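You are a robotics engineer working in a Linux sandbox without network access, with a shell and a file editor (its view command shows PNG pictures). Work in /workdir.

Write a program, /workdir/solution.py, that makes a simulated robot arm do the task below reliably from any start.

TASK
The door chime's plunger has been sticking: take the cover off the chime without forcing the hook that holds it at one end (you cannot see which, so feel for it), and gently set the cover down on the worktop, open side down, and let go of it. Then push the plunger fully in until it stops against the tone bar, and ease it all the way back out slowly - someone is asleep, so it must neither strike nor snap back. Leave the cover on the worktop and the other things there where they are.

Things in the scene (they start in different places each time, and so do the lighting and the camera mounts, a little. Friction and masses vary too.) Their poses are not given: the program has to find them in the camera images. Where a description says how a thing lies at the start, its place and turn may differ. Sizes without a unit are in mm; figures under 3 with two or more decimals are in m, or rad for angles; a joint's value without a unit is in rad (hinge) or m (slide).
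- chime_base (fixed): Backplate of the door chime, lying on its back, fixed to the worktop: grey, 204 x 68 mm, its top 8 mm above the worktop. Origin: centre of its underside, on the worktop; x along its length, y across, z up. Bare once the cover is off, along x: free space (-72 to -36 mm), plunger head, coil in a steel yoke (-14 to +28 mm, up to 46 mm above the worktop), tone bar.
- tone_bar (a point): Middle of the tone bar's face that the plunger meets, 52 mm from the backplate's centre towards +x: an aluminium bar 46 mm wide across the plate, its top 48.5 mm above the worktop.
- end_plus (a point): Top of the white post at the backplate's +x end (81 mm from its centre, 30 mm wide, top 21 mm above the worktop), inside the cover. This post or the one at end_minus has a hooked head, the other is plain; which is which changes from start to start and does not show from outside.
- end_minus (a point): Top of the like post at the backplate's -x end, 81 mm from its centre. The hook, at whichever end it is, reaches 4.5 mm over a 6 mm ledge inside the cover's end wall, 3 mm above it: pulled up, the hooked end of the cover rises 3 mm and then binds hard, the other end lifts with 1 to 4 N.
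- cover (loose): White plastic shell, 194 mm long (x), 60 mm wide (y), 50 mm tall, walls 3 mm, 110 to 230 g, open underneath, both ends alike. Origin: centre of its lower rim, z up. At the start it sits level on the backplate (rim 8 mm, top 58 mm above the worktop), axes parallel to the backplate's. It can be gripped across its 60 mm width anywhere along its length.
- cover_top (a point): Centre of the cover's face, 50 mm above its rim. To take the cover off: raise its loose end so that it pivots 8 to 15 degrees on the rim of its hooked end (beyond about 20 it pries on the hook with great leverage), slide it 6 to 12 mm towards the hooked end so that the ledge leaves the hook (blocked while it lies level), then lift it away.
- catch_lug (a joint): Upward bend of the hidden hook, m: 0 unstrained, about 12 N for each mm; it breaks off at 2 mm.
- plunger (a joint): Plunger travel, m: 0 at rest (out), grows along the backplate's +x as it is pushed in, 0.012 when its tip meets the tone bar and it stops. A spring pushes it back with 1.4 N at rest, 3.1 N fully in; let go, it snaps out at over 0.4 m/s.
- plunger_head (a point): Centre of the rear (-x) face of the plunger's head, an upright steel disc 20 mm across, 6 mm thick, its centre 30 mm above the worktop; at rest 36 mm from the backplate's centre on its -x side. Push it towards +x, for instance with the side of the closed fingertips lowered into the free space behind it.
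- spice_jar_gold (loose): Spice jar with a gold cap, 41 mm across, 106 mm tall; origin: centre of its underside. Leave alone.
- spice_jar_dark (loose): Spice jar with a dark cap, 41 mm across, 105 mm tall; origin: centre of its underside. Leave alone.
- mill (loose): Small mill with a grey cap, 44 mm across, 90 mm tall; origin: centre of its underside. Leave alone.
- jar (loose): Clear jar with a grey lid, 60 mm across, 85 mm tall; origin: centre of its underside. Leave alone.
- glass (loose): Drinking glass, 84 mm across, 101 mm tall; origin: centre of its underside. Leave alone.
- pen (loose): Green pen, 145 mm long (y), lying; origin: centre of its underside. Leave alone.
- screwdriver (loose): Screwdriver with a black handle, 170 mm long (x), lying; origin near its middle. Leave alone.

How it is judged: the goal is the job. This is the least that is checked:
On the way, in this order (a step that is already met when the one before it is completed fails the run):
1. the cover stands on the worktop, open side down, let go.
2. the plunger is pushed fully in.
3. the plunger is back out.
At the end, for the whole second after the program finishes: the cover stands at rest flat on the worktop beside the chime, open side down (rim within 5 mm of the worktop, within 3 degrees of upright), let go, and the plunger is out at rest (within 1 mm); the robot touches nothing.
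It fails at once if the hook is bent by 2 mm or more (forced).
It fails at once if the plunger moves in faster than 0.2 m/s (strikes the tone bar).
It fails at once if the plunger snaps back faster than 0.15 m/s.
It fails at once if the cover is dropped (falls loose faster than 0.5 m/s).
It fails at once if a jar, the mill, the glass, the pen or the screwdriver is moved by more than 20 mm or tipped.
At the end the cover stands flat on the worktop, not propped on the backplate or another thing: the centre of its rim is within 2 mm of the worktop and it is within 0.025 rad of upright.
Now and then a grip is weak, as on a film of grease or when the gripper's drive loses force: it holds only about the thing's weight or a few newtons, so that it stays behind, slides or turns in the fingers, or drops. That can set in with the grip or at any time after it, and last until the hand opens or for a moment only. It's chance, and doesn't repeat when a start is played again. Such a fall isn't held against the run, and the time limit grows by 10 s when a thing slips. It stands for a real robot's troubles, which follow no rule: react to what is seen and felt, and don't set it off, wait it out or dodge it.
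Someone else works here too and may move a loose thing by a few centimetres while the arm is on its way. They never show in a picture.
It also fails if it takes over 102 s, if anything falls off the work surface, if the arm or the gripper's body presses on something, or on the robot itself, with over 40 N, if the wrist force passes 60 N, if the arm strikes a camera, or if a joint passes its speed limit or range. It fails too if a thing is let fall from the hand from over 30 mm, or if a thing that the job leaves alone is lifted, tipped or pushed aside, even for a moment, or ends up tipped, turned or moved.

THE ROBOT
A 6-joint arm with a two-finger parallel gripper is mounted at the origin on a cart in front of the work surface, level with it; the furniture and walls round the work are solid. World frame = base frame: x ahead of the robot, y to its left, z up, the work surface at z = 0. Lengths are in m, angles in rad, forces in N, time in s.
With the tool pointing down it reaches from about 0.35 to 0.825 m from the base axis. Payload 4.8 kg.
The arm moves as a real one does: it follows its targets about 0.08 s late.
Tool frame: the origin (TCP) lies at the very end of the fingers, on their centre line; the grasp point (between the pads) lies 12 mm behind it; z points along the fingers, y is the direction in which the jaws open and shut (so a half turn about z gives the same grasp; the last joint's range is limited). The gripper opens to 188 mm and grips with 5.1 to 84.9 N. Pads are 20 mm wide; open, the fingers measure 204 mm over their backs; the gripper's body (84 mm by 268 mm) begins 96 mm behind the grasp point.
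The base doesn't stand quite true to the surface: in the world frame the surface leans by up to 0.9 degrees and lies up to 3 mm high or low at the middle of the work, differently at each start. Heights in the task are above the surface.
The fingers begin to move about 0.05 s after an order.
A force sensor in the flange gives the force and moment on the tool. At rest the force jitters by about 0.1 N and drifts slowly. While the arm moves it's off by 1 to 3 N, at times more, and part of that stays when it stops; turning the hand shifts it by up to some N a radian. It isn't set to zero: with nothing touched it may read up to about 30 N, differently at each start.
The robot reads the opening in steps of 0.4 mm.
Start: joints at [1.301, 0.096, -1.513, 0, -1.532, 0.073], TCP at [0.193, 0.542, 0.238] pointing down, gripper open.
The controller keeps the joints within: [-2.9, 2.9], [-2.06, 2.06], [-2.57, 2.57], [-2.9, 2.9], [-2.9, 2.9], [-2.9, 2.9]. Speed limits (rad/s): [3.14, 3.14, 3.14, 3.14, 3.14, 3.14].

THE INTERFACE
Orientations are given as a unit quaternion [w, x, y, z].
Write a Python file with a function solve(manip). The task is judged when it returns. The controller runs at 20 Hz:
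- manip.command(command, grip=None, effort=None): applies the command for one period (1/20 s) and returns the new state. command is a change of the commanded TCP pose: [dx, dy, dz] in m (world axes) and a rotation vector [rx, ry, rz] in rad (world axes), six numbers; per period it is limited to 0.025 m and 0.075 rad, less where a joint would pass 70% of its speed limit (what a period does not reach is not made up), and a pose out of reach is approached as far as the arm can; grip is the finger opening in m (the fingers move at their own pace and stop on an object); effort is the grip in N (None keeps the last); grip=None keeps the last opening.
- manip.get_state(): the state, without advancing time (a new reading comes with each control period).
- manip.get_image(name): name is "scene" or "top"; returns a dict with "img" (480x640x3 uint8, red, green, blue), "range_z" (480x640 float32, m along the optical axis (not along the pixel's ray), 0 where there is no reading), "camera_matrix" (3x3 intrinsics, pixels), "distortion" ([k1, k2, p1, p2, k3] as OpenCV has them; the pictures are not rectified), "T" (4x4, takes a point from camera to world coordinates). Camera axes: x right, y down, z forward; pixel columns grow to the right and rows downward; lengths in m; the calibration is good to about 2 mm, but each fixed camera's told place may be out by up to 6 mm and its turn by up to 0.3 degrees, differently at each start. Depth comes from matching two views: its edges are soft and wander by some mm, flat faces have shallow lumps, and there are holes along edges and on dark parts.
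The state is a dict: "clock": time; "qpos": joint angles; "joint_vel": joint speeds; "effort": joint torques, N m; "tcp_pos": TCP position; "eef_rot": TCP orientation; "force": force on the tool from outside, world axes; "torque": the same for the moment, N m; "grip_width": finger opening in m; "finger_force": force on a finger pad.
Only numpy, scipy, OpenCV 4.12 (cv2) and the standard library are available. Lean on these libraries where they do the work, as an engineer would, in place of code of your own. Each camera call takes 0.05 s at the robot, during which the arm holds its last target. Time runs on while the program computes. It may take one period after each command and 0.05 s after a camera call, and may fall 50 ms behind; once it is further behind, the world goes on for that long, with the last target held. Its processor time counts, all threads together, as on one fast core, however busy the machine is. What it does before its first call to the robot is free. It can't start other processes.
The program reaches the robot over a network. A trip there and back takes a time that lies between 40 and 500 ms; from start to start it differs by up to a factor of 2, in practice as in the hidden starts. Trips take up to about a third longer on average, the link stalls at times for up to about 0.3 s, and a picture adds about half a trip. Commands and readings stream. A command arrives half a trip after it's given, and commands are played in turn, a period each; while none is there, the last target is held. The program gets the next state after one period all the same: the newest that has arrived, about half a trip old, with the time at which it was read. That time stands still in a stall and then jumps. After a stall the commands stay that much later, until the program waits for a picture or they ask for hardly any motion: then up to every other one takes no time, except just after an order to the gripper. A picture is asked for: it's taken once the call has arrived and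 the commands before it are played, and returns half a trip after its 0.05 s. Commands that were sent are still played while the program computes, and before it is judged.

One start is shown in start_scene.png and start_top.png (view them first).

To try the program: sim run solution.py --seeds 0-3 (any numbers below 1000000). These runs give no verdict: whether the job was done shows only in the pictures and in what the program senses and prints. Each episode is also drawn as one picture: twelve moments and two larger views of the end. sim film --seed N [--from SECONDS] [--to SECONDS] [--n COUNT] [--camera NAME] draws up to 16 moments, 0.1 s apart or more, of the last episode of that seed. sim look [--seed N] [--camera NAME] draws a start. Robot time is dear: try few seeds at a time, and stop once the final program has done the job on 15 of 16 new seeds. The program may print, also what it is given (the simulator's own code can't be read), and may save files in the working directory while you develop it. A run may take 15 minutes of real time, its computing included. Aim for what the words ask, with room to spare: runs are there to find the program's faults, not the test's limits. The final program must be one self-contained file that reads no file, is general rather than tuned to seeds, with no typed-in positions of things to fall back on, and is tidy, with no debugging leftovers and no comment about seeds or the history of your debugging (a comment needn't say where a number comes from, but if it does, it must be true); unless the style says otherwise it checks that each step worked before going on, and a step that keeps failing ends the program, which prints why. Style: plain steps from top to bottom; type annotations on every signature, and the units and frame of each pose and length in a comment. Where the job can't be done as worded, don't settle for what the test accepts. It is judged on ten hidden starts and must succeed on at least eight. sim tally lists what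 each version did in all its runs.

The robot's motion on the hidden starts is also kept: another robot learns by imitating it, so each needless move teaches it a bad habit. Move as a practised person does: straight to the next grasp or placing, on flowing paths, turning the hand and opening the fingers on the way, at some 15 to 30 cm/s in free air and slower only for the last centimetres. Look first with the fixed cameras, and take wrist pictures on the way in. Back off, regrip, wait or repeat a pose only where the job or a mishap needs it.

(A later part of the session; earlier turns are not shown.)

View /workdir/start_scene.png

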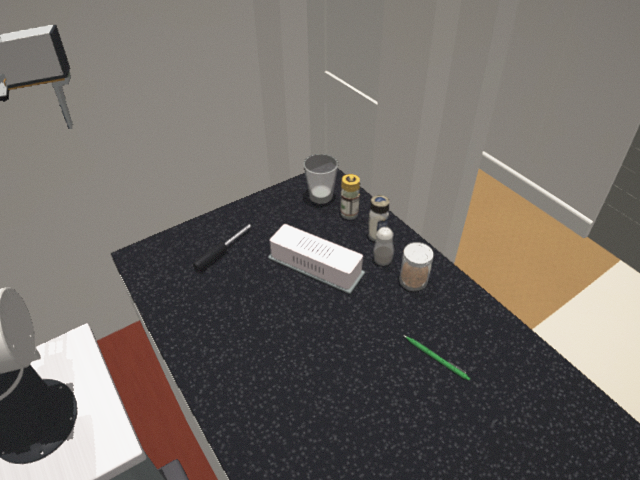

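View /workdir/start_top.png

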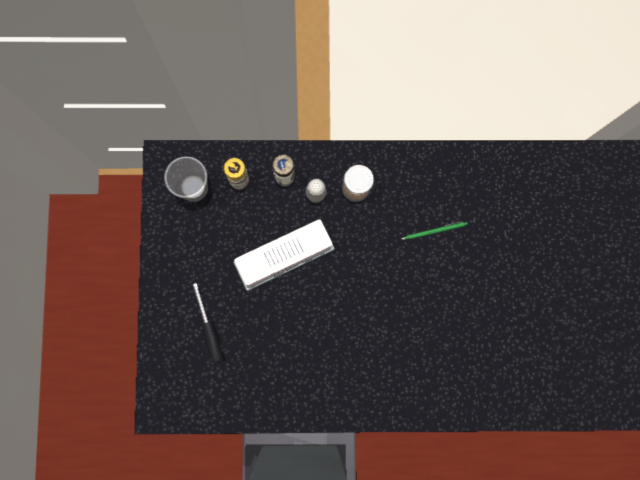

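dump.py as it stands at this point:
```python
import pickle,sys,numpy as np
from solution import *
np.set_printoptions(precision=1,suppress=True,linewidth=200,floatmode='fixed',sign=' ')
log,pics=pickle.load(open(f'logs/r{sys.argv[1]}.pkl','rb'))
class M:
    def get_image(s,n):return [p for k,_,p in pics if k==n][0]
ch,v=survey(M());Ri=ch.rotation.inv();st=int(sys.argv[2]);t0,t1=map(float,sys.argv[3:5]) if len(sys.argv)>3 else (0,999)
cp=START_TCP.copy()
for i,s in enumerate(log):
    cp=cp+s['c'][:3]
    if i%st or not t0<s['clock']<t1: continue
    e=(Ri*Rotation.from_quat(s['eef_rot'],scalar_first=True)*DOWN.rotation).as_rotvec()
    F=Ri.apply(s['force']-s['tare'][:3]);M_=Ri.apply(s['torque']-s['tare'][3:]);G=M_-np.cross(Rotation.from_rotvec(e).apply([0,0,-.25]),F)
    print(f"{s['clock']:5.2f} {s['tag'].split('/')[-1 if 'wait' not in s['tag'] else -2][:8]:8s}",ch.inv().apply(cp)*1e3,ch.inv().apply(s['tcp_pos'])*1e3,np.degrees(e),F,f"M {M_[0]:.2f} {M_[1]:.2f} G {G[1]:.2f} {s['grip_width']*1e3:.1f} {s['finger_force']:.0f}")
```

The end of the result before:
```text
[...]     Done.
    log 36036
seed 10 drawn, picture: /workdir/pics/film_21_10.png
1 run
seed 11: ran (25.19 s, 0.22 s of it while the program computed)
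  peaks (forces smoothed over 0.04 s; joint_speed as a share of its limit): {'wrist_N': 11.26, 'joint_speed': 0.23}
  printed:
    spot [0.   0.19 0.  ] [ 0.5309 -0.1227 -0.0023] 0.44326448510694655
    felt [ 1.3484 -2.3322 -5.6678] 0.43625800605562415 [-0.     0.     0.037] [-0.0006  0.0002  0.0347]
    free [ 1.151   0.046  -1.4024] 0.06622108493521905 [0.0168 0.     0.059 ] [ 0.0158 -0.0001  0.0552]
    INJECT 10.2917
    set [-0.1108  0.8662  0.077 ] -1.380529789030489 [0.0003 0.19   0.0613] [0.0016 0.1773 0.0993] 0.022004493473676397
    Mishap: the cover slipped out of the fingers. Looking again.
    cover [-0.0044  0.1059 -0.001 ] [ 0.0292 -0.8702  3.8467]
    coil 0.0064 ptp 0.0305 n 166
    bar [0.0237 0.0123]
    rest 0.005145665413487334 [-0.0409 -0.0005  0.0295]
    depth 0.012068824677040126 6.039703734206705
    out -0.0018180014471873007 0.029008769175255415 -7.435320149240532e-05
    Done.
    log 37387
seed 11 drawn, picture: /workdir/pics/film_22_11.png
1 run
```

```bash
cd /workdir; sim film --seed 10 --from 9 --to 21 --n 16 --camera scene; python3 dump.py 26977 2 7.5 19.5 | cut -c1-140
```

View /workdir/pics/film_21_10.png

View /workdir/pics/film_22_11.png

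```text
picture: /workdir/pics/part_0_10.png
 7.55 free_cov [  7.9   3.0  48.8] [  2.9   1.8  46.2] [-0.1  5.2  0.0] [ 1.4  1.0 -4.7] M 0.25 -0.31 G 0.14 60.0 40
 7.67 free_cov [  9.6   3.0  49.0] [  3.8   1.7  48.0] [-0.2  6.8 -0.0] [ 0.4  0.7 -3.3] M 0.08 -0.29 G -0.09 60.0 40
 7.76 free_cov [ 11.4   3.0  49.0] [  4.5   1.7  49.1] [-0.2  7.7 -0.0] [ 0.0 -0.4 -2.7] M -0.01 -0.19 G -0.09 60.0 40
 7.88 free_cov [ 13.2   3.0  49.0] [  6.3   2.1  49.9] [-0.1  8.6 -0.0] [ 0.2  0.5 -3.2] M -0.00 -0.27 G -0.09 60.0 40
 7.98 free_cov [ 14.9   3.0  49.1] [  7.9   2.4  50.1] [-0.1  8.9  0.0] [-0.2 -0.1 -1.8] M 0.02 -0.26 G -0.24 60.0 40
 8.07 free_cov [ 16.1   3.0  49.8] [  9.3   2.3  50.2] [-0.1  9.0  0.0] [-0.8 -0.0 -0.9] M 0.03 -0.27 G -0.43 60.0 40
 8.18 free_cov [ 16.7   3.0  50.9] [ 10.9   2.1  50.1] [-0.1  9.0  0.0] [-0.5  0.5 -0.2] M 0.06 -0.24 G -0.34 60.0 40
 8.27 free_cov [ 16.9   3.0  52.5] [ 12.5   1.9  50.0] [-0.2  9.0  0.0] [-1.0  0.1  0.2] M 0.06 -0.25 G -0.50 60.0 40
 8.38 free_cov [ 16.9   3.0  54.3] [ 14.4   2.3  49.9] [-0.1  9.0 -0.0] [-0.2  0.5 -1.6] M -0.01 -0.32 G -0.31 60.0 40
 8.48 free_cov [ 16.9   3.0  56.1] [ 15.5   2.8  50.6] [-0.1  9.0 -0.0] [-0.7  0.2 -0.2] M -0.03 -0.17 G -0.33 64.9 0
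 8.57 free_cov [ 16.9   3.0  55.2] [ 16.2   3.4  51.3] [ 0.0  9.0  0.0] [ 0.3  0.4 -0.9] M 0.01 -0.20 G -0.09 67.6 0
 8.68 free_cov [ 16.9   3.0  53.1] [ 16.5   4.5  52.3] [ 0.1  9.0 -0.0] [ 0.3  0.1 -0.9] M -0.06 -0.20 G -0.09 61.1 0
 8.78 free_cov [ 16.4   3.0  50.6] [ 16.8   5.9  52.8] [ 0.3  8.9 -0.0] [-0.2 -0.1 -2.7] M 0.04 -0.25 G -0.19 59.6 40
 8.88 free_cov [ 14.8   3.0  49.2] [ 16.5   5.0  54.5] [ 0.2  9.0  0.0] [ 0.1 -1.3 -2.3] M -0.06 -0.24 G -0.13 60.0 12
 8.95 free_cov [ 12.0   3.0  49.0] [ 16.5   5.0  54.6] [ 0.2  9.0  0.0] [ 0.1 -0.2 -3.0] M -0.01 -0.25 G -0.12 60.0 12
 9.07 free_cov [  9.0   3.0  49.0] [ 16.1   3.3  54.6] [-0.1  9.0  0.0] [ 0.3  0.6 -2.6] M -0.02 -0.27 G -0.09 60.0 12
 9.18 free_cov [  6.6   3.0  48.0] [ 15.7   1.7  53.1] [-0.2  9.1  0.1] [ 0.4  0.5 -0.6] M 0.18 -0.22 G -0.09 60.0 12
 9.27 free_cov [  4.7   3.0  46.1] [ 14.8   1.6  52.6] [-0.2  9.1 -0.1] [  4.6   1.8  11.8] M 0.64 -0.81 G -0.15 60.0 12
 9.38 free_cov [  3.2   3.0  43.4] [ 11.7   1.5  52.6] [-0.2  9.1 -0.2] [  5.4   1.5  11.4] M 0.63 -0.84 G 0.04 60.0 12
 9.47 free_cov [  1.8   3.0  40.8] [  8.9   1.3  52.2] [-0.2  8.9 -0.1] [  4.9   2.3  12.5] M 0.74 -0.85 G -0.13 60.0 12
 9.56 free_cov [  0.6   3.0  38.8] [  7.1   0.9  51.6] [-0.2  8.1  0.1] [  7.0   5.3  17.8] M 1.40 -1.24 G -0.14 60.0 12
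 9.68 free_cov [  0.1   3.0  37.8] [  4.8   0.8  50.1] [-0.2  6.2  0.0] [  8.1   6.5  21.2] M 1.71 -1.31 G 0.12 60.0 12
 9.78 step_asi [  0.0   3.0  37.7] [  3.1   0.9  47.4] [-0.2  4.0  0.0] [  7.1   6.6  22.2] M 1.67 -1.39 G -0.02 60.0 12
 9.88 step_asi [  0.0   3.0  37.7] [  1.7   0.9  45.1] [-0.2  2.2  0.0] [  5.8   5.9  21.7] M 1.61 -1.50 G -0.25 60.0 12
 9.97 step_asi [  0.0   3.0  37.7] [  0.6   1.0  43.4] [-0.2  0.9  0.0] [  7.2   5.3  20.6] M 1.57 -1.54 G 0.18 60.0 12
10.07 step_asi [-0.0  3.0 39.4] [  0.1   1.0  42.6] [-0.2  0.3  0.0] [  6.9   5.6  20.9] M 1.55 -1.53 G 0.17 60.0 12
10.12 step_asi [  0.0   3.0  43.3] [-1.1 -0.1 40.3] [-0.4  0.3 -0.2] [ 0.4  0.1 -3.3] M -0.04 -0.00 G 0.11 65.3 0
10.25 step_asi [  0.0   3.0  49.4] [-2.4  0.2 39.8] [-0.4  0.3 -0.2] [ 0.1 -0.2 -1.4] M 0.00 -0.00 G 0.03 83.7 0
10.36 step_asi [-0.0  3.0 57.7] [-1.8  1.3 39.6] [-0.3  0.2 -0.1] [-0.2 -0.2 -1.4] M 0.00 -0.01 G -0.06 86.0 0
10.45 step_asi [  0.0   3.0  69.4] [-1.1  2.5 39.7] [-0.1  0.1 -0.1] [ 0.1 -0.2 -1.0] M -0.02 0.02 G 0.04 86.0 0
10.53 step_asi [  0.0   3.0  83.3] [-0.0  4.5 39.9] [ 0.2 -0.1 -0.1] [-0.5 -0.0 -2.1] M -0.02 0.01 G -0.11 86.0 0
10.68 step_asi [  0.0   3.0  99.4] [  0.6   5.6  50.1] [ 0.4 -0.2 -0.0] [-0.9  0.8 -1.9] M -0.03 0.01 G -0.21 86.0 0
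10.76 step_asi [   1.3    3.0  117.0] [  0.2   4.8  58.0] [ 0.3 -0.1 -0.0] [-0.1  0.5 -0.8] M -0.01 -0.01 G -0.04 86.0 0
10.88 step_asi [   8.8    3.0  133.0] [-0.3  3.9 74.4] [ 0.1 -0.1 -0.0] [-1.3 -0.2 -0.7] M -0.01 -0.00 G -0.33 86.0 0
10.97 step_asi [  22.9    3.0  145.4] [-0.6  3.3 87.3] [ 0.0 -0.0 -0.0] [-0.3 -0.1 -0.2] M -0.03 0.01 G -0.07 86.0 0
11.08 step_asi [  43.6    3.0  154.2] [ -0.6   3.3 105.1] [ 0.0  0.0 -0.0] [ 1.2  0.4 -0.0] M -0.03 0.01 G 0.30 86.0 0
11.17 step_asi [  70.9    3.0  159.5] [ -0.4   3.6 119.8] [-0.1  0.1 -0.2] [-0.5  0.2  0.6] M -0.01 0.03 G -0.10 86.0 0
11.28 step_asi [  99.5    3.0  163.3] [   6.6    2.5  136.5] [-0.4  0.2 -0.4] [-0.7 -0.8 -0.1] M 0.02 0.09 G -0.09 86.0 0
11.36 step_asi [ 122.1    3.0  166.3] [  19.6    2.6  146.9] [-0.3  0.1 -0.4] [-1.8  1.2 -2.0] M 0.01 -0.01 G -0.45 86.0 0
11.47 step_asi [ 138.0    3.0  168.4] [  42.3    0.5  159.2] [-0.5  0.2 -0.4] [-2.7  0.1  2.1] M -0.01 0.05 G -0.62 86.0 0
11.58 step_asi [ 147.3    3.0  169.6] [ 75.1  -0.8 165.2] [-0.7  0.2 -0.4] [-1.2  1.4  0.7] M -0.01 -0.04 G -0.34 86.0 0
11.67 step_asi [ 150.0    3.0  170.0] [  99.7    0.1  168.3] [-0.5  0.1 -0.2] [ 0.9  2.3 -2.9] M 0.01 -0.02 G 0.22 86.0 0
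11.76 step_asi [ 150.0    3.0  170.0] [ 122.6    1.0  170.9] [-0.3 -0.0  0.3] [-0.8 -0.1 -1.1] M 0.04 0.07 G -0.13 86.0 0
12.74 reach_fo [ 146.1    3.0  168.9] [ 150.1    3.4  170.7] [ 0.0 -0.1  0.0] [-0.5 -0.1 -0.1] M 0.00 0.00 G -0.11 86.0 0
12.83 reach_fo [ 136.9    2.8  166.3] [ 149.8    3.3  170.7] [ 0.0 -0.0  0.0] [-0.6  0.2 -0.5] M -0.00 0.01 G -0.14 86.0 0
12.93 reach_fo [ 122.5    2.6  162.1] [ 149.7    3.1  170.7] [-0.0 -0.0  0.0] [-0.8  0.3 -0.0] M 0.01 0.00 G -0.19 86.0 0
13.03 reach_fo [ 102.8    2.4  156.5] [ 147.6    2.7  170.7] [-0.1  0.1  0.1] [-0.3  0.0 -0.6] M 0.01 0.04 G -0.04 86.0 0
13.13 reach_fo [  78.3    2.0  149.3] [ 141.0    2.6  168.8] [-0.2  0.1  0.1] [ 0.9  1.6  0.4] M 0.01 -0.07 G 0.16 86.0 0
13.22 reach_fo [  54.0    1.7  139.8] [ 129.4    2.7  164.9] [-0.1  0.3  0.1] [-0.6  1.5 -0.1] M -0.01 -0.07 G -0.23 86.0 0
13.34 reach_fo [  34.9    1.5  128.9] [ 108.8    3.8  157.2] [ 0.1  0.6 -0.0] [-0.2  0.9 -0.5] M -0.02 -0.06 G -0.10 86.0 0
13.38 reach_fo [  20.9    1.3  116.5] [  99.9    4.5  153.6] [ 0.2  0.7 -0.0] [ 0.9  0.9 -1.0] M 0.03 -0.07 G 0.16 86.0 0
13.54 reach_fo [  12.1    1.2  103.4] [  60.8    4.4  140.2] [ 0.3  1.3 -0.2] [ 0.5 -0.5 -0.0] M -0.03 0.01 G 0.14 86.0 0
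13.62 reach_fo [  8.5   1.1  91.2] [  41.7    5.1  131.5] [ 0.3  1.5 -0.4] [ 0.2 -1.4 -0.4] M -0.03 0.00 G 0.04 86.0 0
13.68 reach_fo [  8.1   1.1  80.5] [  29.7    6.0  124.9] [ 0.3  1.7 -0.7] [-3.8  1.2 -0.2] M 0.13 0.32 G -0.62 86.0 0
13.84 reach_fo [  7.8   1.1  72.2] [  11.4    1.7  108.3] [-0.1  2.1 -0.6] [-1.0  0.3 -1.1] M 0.00 0.07 G -0.17 86.0 0
13.93 reach_fo [  7.6   1.1  66.2] [  7.8  -1.8 102.3] [-0.5  2.3 -0.4] [-0.7  0.3  1.9] M -0.04 -0.03 G -0.23 86.0 0
14.04 reach_fo [  7.5   1.1  62.6] [ 6.9 -0.6 89.1] [-0.3  2.2 -0.4] [ 0.3 -0.2 -0.1] M -0.01 -0.02 G 0.05 86.0 0
14.12 reach_fo [  7.4   1.1  59.6] [  7.7   2.0  80.1] [ 0.1  2.0 -0.4] [ 0.2 -0.1 -0.1] M -0.00 -0.03 G 0.02 86.0 0
14.22 reach_fo [  7.3   1.1  56.6] [  7.7   2.3  72.4] [ 0.2  2.0 -0.3] [ 0.1  0.6 -0.7] M -0.02 -0.05 G -0.02 86.0 0
14.29 reach_fo [  7.2   1.1  53.6] [  7.5   1.9  67.8] [ 0.1  2.0 -0.3] [-0.2  0.2 -1.2] M -0.01 -0.04 G -0.09 86.0 0
14.43 reach_fo [  7.1   1.1  50.6] [  7.2   1.3  62.5] [ 0.1  2.0 -0.3] [-0.9 -0.1  0.0] M -0.01 -0.03 G -0.27 86.0 0
14.54 reach_fo [  7.0   1.1  47.6] [  6.9   1.2  59.3] [ 0.0  2.1 -0.3] [-0.4 -0.6 -0.4] M 0.00 -0.03 G -0.12 86.0 0
14.64 reach_fo [  6.8   1.1  44.6] [  6.8   1.2  56.2] [ 0.0  2.1 -0.3] [-0.5 -0.1  0.0] M -0.01 -0.04 G -0.17 86.0 0
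14.74 reach_fo [  6.7   1.1  41.9] [  6.6   1.2  53.2] [ 0.0  2.1 -0.3] [-0.2  0.3 -0.4] M 0.00 -0.04 G -0.08 86.0 0
14.83 reach_fo [  6.7   1.1  39.8] [  6.5   1.2  50.4] [ 0.0  2.1 -0.3] [-0.1  0.5  0.3] M -0.00 -0.04 G -0.08 86.0 0
14.93 reach_fo [  6.6   1.1  38.2] [  6.3   1.2  47.4] [ 0.0  2.1 -0.3] [-0.5 -0.3 -0.1] M -0.00 -0.02 G -0.15 86.0 0
14.99 reach_fo [  6.6   1.1  37.1] [  6.2   1.2  45.6] [ 0.0  2.1 -0.3] [-0.0 -0.4 -0.2] M -0.00 -0.03 G -0.03 86.0 0
15.11 reach_fo [  6.6   1.1  36.6] [  6.2   1.2  42.4] [ 0.0  2.1 -0.3] [ 0.4 -0.2 -0.2] M 0.01 -0.03 G 0.06 86.0 0
15.22 close_on [  6.6   1.1  36.6] [  6.1   1.2  40.1] [ 0.0  2.1 -0.3] [-0.3  0.1  0.2] M 0.01 -0.04 G -0.11 86.0 0
15.29 close_on [  6.6   1.1  36.6] [  6.1   1.2  38.9] [ 0.0  2.1 -0.3] [-0.2 -0.1 -0.8] M -0.01 -0.04 G -0.08 86.0 0
15.43 close_on [  6.6   1.1  36.6] [  6.0   1.2  37.5] [ 0.0  2.1 -0.3] [-0.2  0.2 -0.6] M 0.00 -0.04 G -0.08 86.0 0
15.54 close_on [  6.6   1.1  36.6] [  6.0   1.2  37.1] [ 0.0  2.1 -0.3] [-0.3  0.2 -0.3] M -0.00 -0.04 G -0.11 86.0 0
15.63 close_on [  6.6   1.1  36.6] [  6.0   1.1  37.1] [ 0.0  2.1 -0.3] [-0.3  0.1 -0.4] M -0.01 -0.04 G -0.11 82.1 0
15.72 close_on [  6.6   1.1  36.6] [  6.0   1.1  37.1] [ 0.0  2.1 -0.3] [-0.3  0.2 -0.2] M -0.00 -0.04 G -0.10 65.7 0
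15.80 close_on [  6.6   1.1  36.6] [  6.0   1.1  37.1] [-0.0  2.1 -0.3] [-0.2  0.2 -0.2] M -0.02 -0.04 G -0.10 60.4 12
15.90 free_cov [  6.6   1.1  36.7] [  6.0   1.1  37.1] [-0.0  2.1 -0.3] [-0.1 -0.3 -0.1] M -0.02 -0.01 G -0.04 60.4 12
16.03 free_cov [  6.8   1.2  37.3] [  6.0   1.1  37.1] [-0.0  2.1 -0.3] [ 0.1 -0.1 -0.1] M -0.01 -0.01 G 0.00 60.4 12
16.14 free_cov [  7.3   1.4  38.4] [  6.0   1.1  37.1] [-0.0  2.1 -0.3] [-0.0 -0.2  0.0] M -0.02 -0.01 G -0.02 60.4 12
16.22 free_cov [  7.9   1.6  39.9] [  6.0   1.1  37.1] [ 0.0  2.1 -0.3] [ 0.4 -0.1  0.0] M -0.02 -0.10 G -0.01 60.0 40
16.29 free_cov [  8.6   1.9  41.5] [  5.7   1.3  37.0] [ 0.0  2.2 -0.3] [ 1.3  0.0  3.9] M -0.10 -0.28 G -0.00 60.0 40
16.44 free_cov [  9.3   2.1  43.2] [  5.5   1.3  37.0] [ 0.1  3.0 -0.4] [ 0.2 -0.7  3.8] M -0.17 -0.31 G -0.30 60.0 40
16.52 free_cov [ 10.0   2.4  44.8] [  5.6   1.5  37.5] [ 0.0  3.6 -0.5] [ 0.1 -0.6  2.0] M -0.23 -0.48 G -0.49 60.0 40
16.64 free_cov [ 10.7   2.6  46.5] [  6.4   1.4  40.1] [-0.1  5.1 -0.4] [ 0.0 -0.2  1.6] M -0.21 -0.35 G -0.38 60.0 40
16.69 free_cov [ 11.5   2.8  47.8] [  6.8   1.3  41.2] [-0.1  5.7 -0.3] [-0.0 -0.6  1.3] M -0.18 -0.27 G -0.31 60.0 40
16.79 free_cov [ 12.8   3.0  48.7] [  7.8   1.3  43.3] [-0.1  6.9 -0.2] [-0.8  0.2  1.7] M -0.22 -0.22 G -0.48 60.0 40
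16.88 free_cov [ 14.2   3.0  49.2] [  9.2   2.0  44.8] [-0.1  7.9 -0.2] [-0.4 -0.6  0.5] M -0.20 -0.40 G -0.51 60.0 40
17.04 free_cov [ 15.5   3.0  49.7] [ 10.8   2.4  47.6] [-0.1  9.7 -0.0] [-0.2  0.3  0.1] M -0.17 -0.40 G -0.44 60.0 40
17.09 free_cov [ 16.2   3.0  50.7] [ 11.5   2.5  48.2] [-0.0 10.1  0.0] [-0.3  0.1  0.3] M -0.14 -0.40 G -0.49 60.0 40
17.24 free_cov [ 16.5   3.0  52.3] [ 14.0   3.2  49.2] [  0.1  10.9   0.1] [ 0.3 -0.3 -0.7] M -0.12 -0.40 G -0.30 60.0 40
17.34 free_cov [ 16.5   3.0  54.1] [ 16.2   4.4  49.4] [  0.3  10.9   0.2] [-0.4  0.1 -1.5] M -0.09 -0.36 G -0.38 60.0 40
17.42 free_cov [ 16.5   3.0  55.9] [ 17.3   4.7  49.5] [  0.4  10.9   0.2] [-0.3  0.4 -1.3] M 0.07 -0.36 G -0.38 60.0 40
17.52 free_cov [ 16.5   3.0  57.5] [ 17.3   4.2  50.4] [  0.2  11.0   0.2] [-0.2  0.2 -2.0] M 0.01 -0.27 G -0.24 60.0 40
17.64 free_cov [ 16.5   3.0  58.5] [ 17.2   3.8  51.6] [  0.1  11.0   0.2] [-0.0 -0.6 -1.8] M -0.06 -0.27 G -0.19 60.0 40
17.73 free_cov [ 16.5   3.0  59.0] [ 17.3   4.8  52.3] [  0.2  11.0   0.1] [ 0.4 -0.4 -1.8] M 0.01 -0.28 G -0.10 60.0 40
17.83 free_cov [ 16.5   3.0  59.1] [ 17.1   4.6  54.6] [  0.2  11.0   0.1] [ 0.3  0.1 -2.2] M -0.01 -0.28 G -0.09 60.0 40
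17.93 set_cove [ 16.5   3.0  59.7] [ 16.8   3.8  56.9] [  0.1  11.1   0.2] [ 0.3  0.4 -2.4] M -0.02 -0.27 G -0.09 60.0 40
18.03 set_cove [ 16.5   3.0  62.8] [ 16.5   3.2  58.5] [  0.1  11.1   0.2] [ 0.5 -0.2 -1.9] M -0.02 -0.31 G -0.10 60.0 40
18.14 set_cove [ 16.5   3.0  68.3] [ 16.0   3.1  59.4] [  0.0  11.1   0.1] [ 0.4  0.4 -2.2] M -0.01 -0.28 G -0.07 60.0 40
18.21 set_cove [ 16.5   3.0  76.2] [ 15.9   3.2  59.5] [  0.0  11.1   0.1] [ 0.3  0.2 -2.2] M -0.01 -0.27 G -0.08 60.0 18
18.32 set_cove [ 15.2   4.1  85.7] [ 16.1   3.3  61.7] [  0.0  10.5   0.1] [ 0.9  0.5 -2.6] M 0.00 -0.29 G 0.05 60.0 18
18.43 set_cove [ 10.1   8.3  93.4] [ 15.9   3.0  67.5] [-0.1  9.2  0.0] [-0.1  1.0 -2.6] M -0.01 -0.25 G -0.17 60.0 18
18.54 set_cove [  1.2  15.7  98.7] [ 15.5   2.4  76.7] [-0.2  7.3  0.0] [ 0.6  0.4 -2.6] M -0.04 -0.17 G 0.06 60.0 18
18.63 set_cove [-11.4  26.1 101.5] [ 12.9   2.2  84.2] [-0.4  5.9 -0.2] [-1.4  0.4 -1.6] M -0.04 0.11 G -0.19 60.0 18
18.74 set_cove [-27.5  39.6 102.0] [ 12.9   5.1  91.0] [-0.2  3.7  0.0] [ 0.6  0.5 -1.3] M 0.15 -0.17 G 0.01 60.0 18
18.83 set_cove [-44.4  53.6 102.0] [  6.7   9.0  97.8] [-0.3  2.1  0.1] [ 0.1  0.0 -0.3] M -0.02 -0.02 G 0.00 60.0 18
18.92 set_cove [-61.4  67.7 102.0] [ -1.0  15.4 101.9] [-0.3  1.1  0.2] [ 2.4 -1.8 -1.5] M -0.05 -0.03 G 0.57 60.0 18
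19.02 set_cove [-78.3  81.8 102.0] [-15.1  27.1 104.0] [-0.2  0.3  0.2] [ 0.3  0.1 -1.1] M -0.06 -0.01 G 0.08 60.0 18
19.13 set_cove [-95.2  95.8 102.0] [-32.9  41.5 103.9] [-0.1  0.1  0.2] [ 0.5  0.1 -2.3] M -0.01 0.05 G 0.17 60.0 18
19.20 set_cove [-111.5  109.3  101.5] [-44.5  50.4 104.3] [-0.1  0.2  0.2] [ 0.7  1.6 -1.4] M -0.02 0.04 G 0.23 60.0 18
19.34 set_cove [-124.2  119.9   98.0] [-68.1  70.8 104.2] [-0.1  0.1  0.2] [-0.2 -1.7 -1.2] M -0.01 0.06 G 0.02 60.0 18
19.42 set_cove [-133.3  127.4   91.5] [-80.1  82.0 104.3] [-0.1  0.1  0.2] [ 1.3 -0.1 -1.2] M 0.09 -0.03 G 0.31 60.0 18
```

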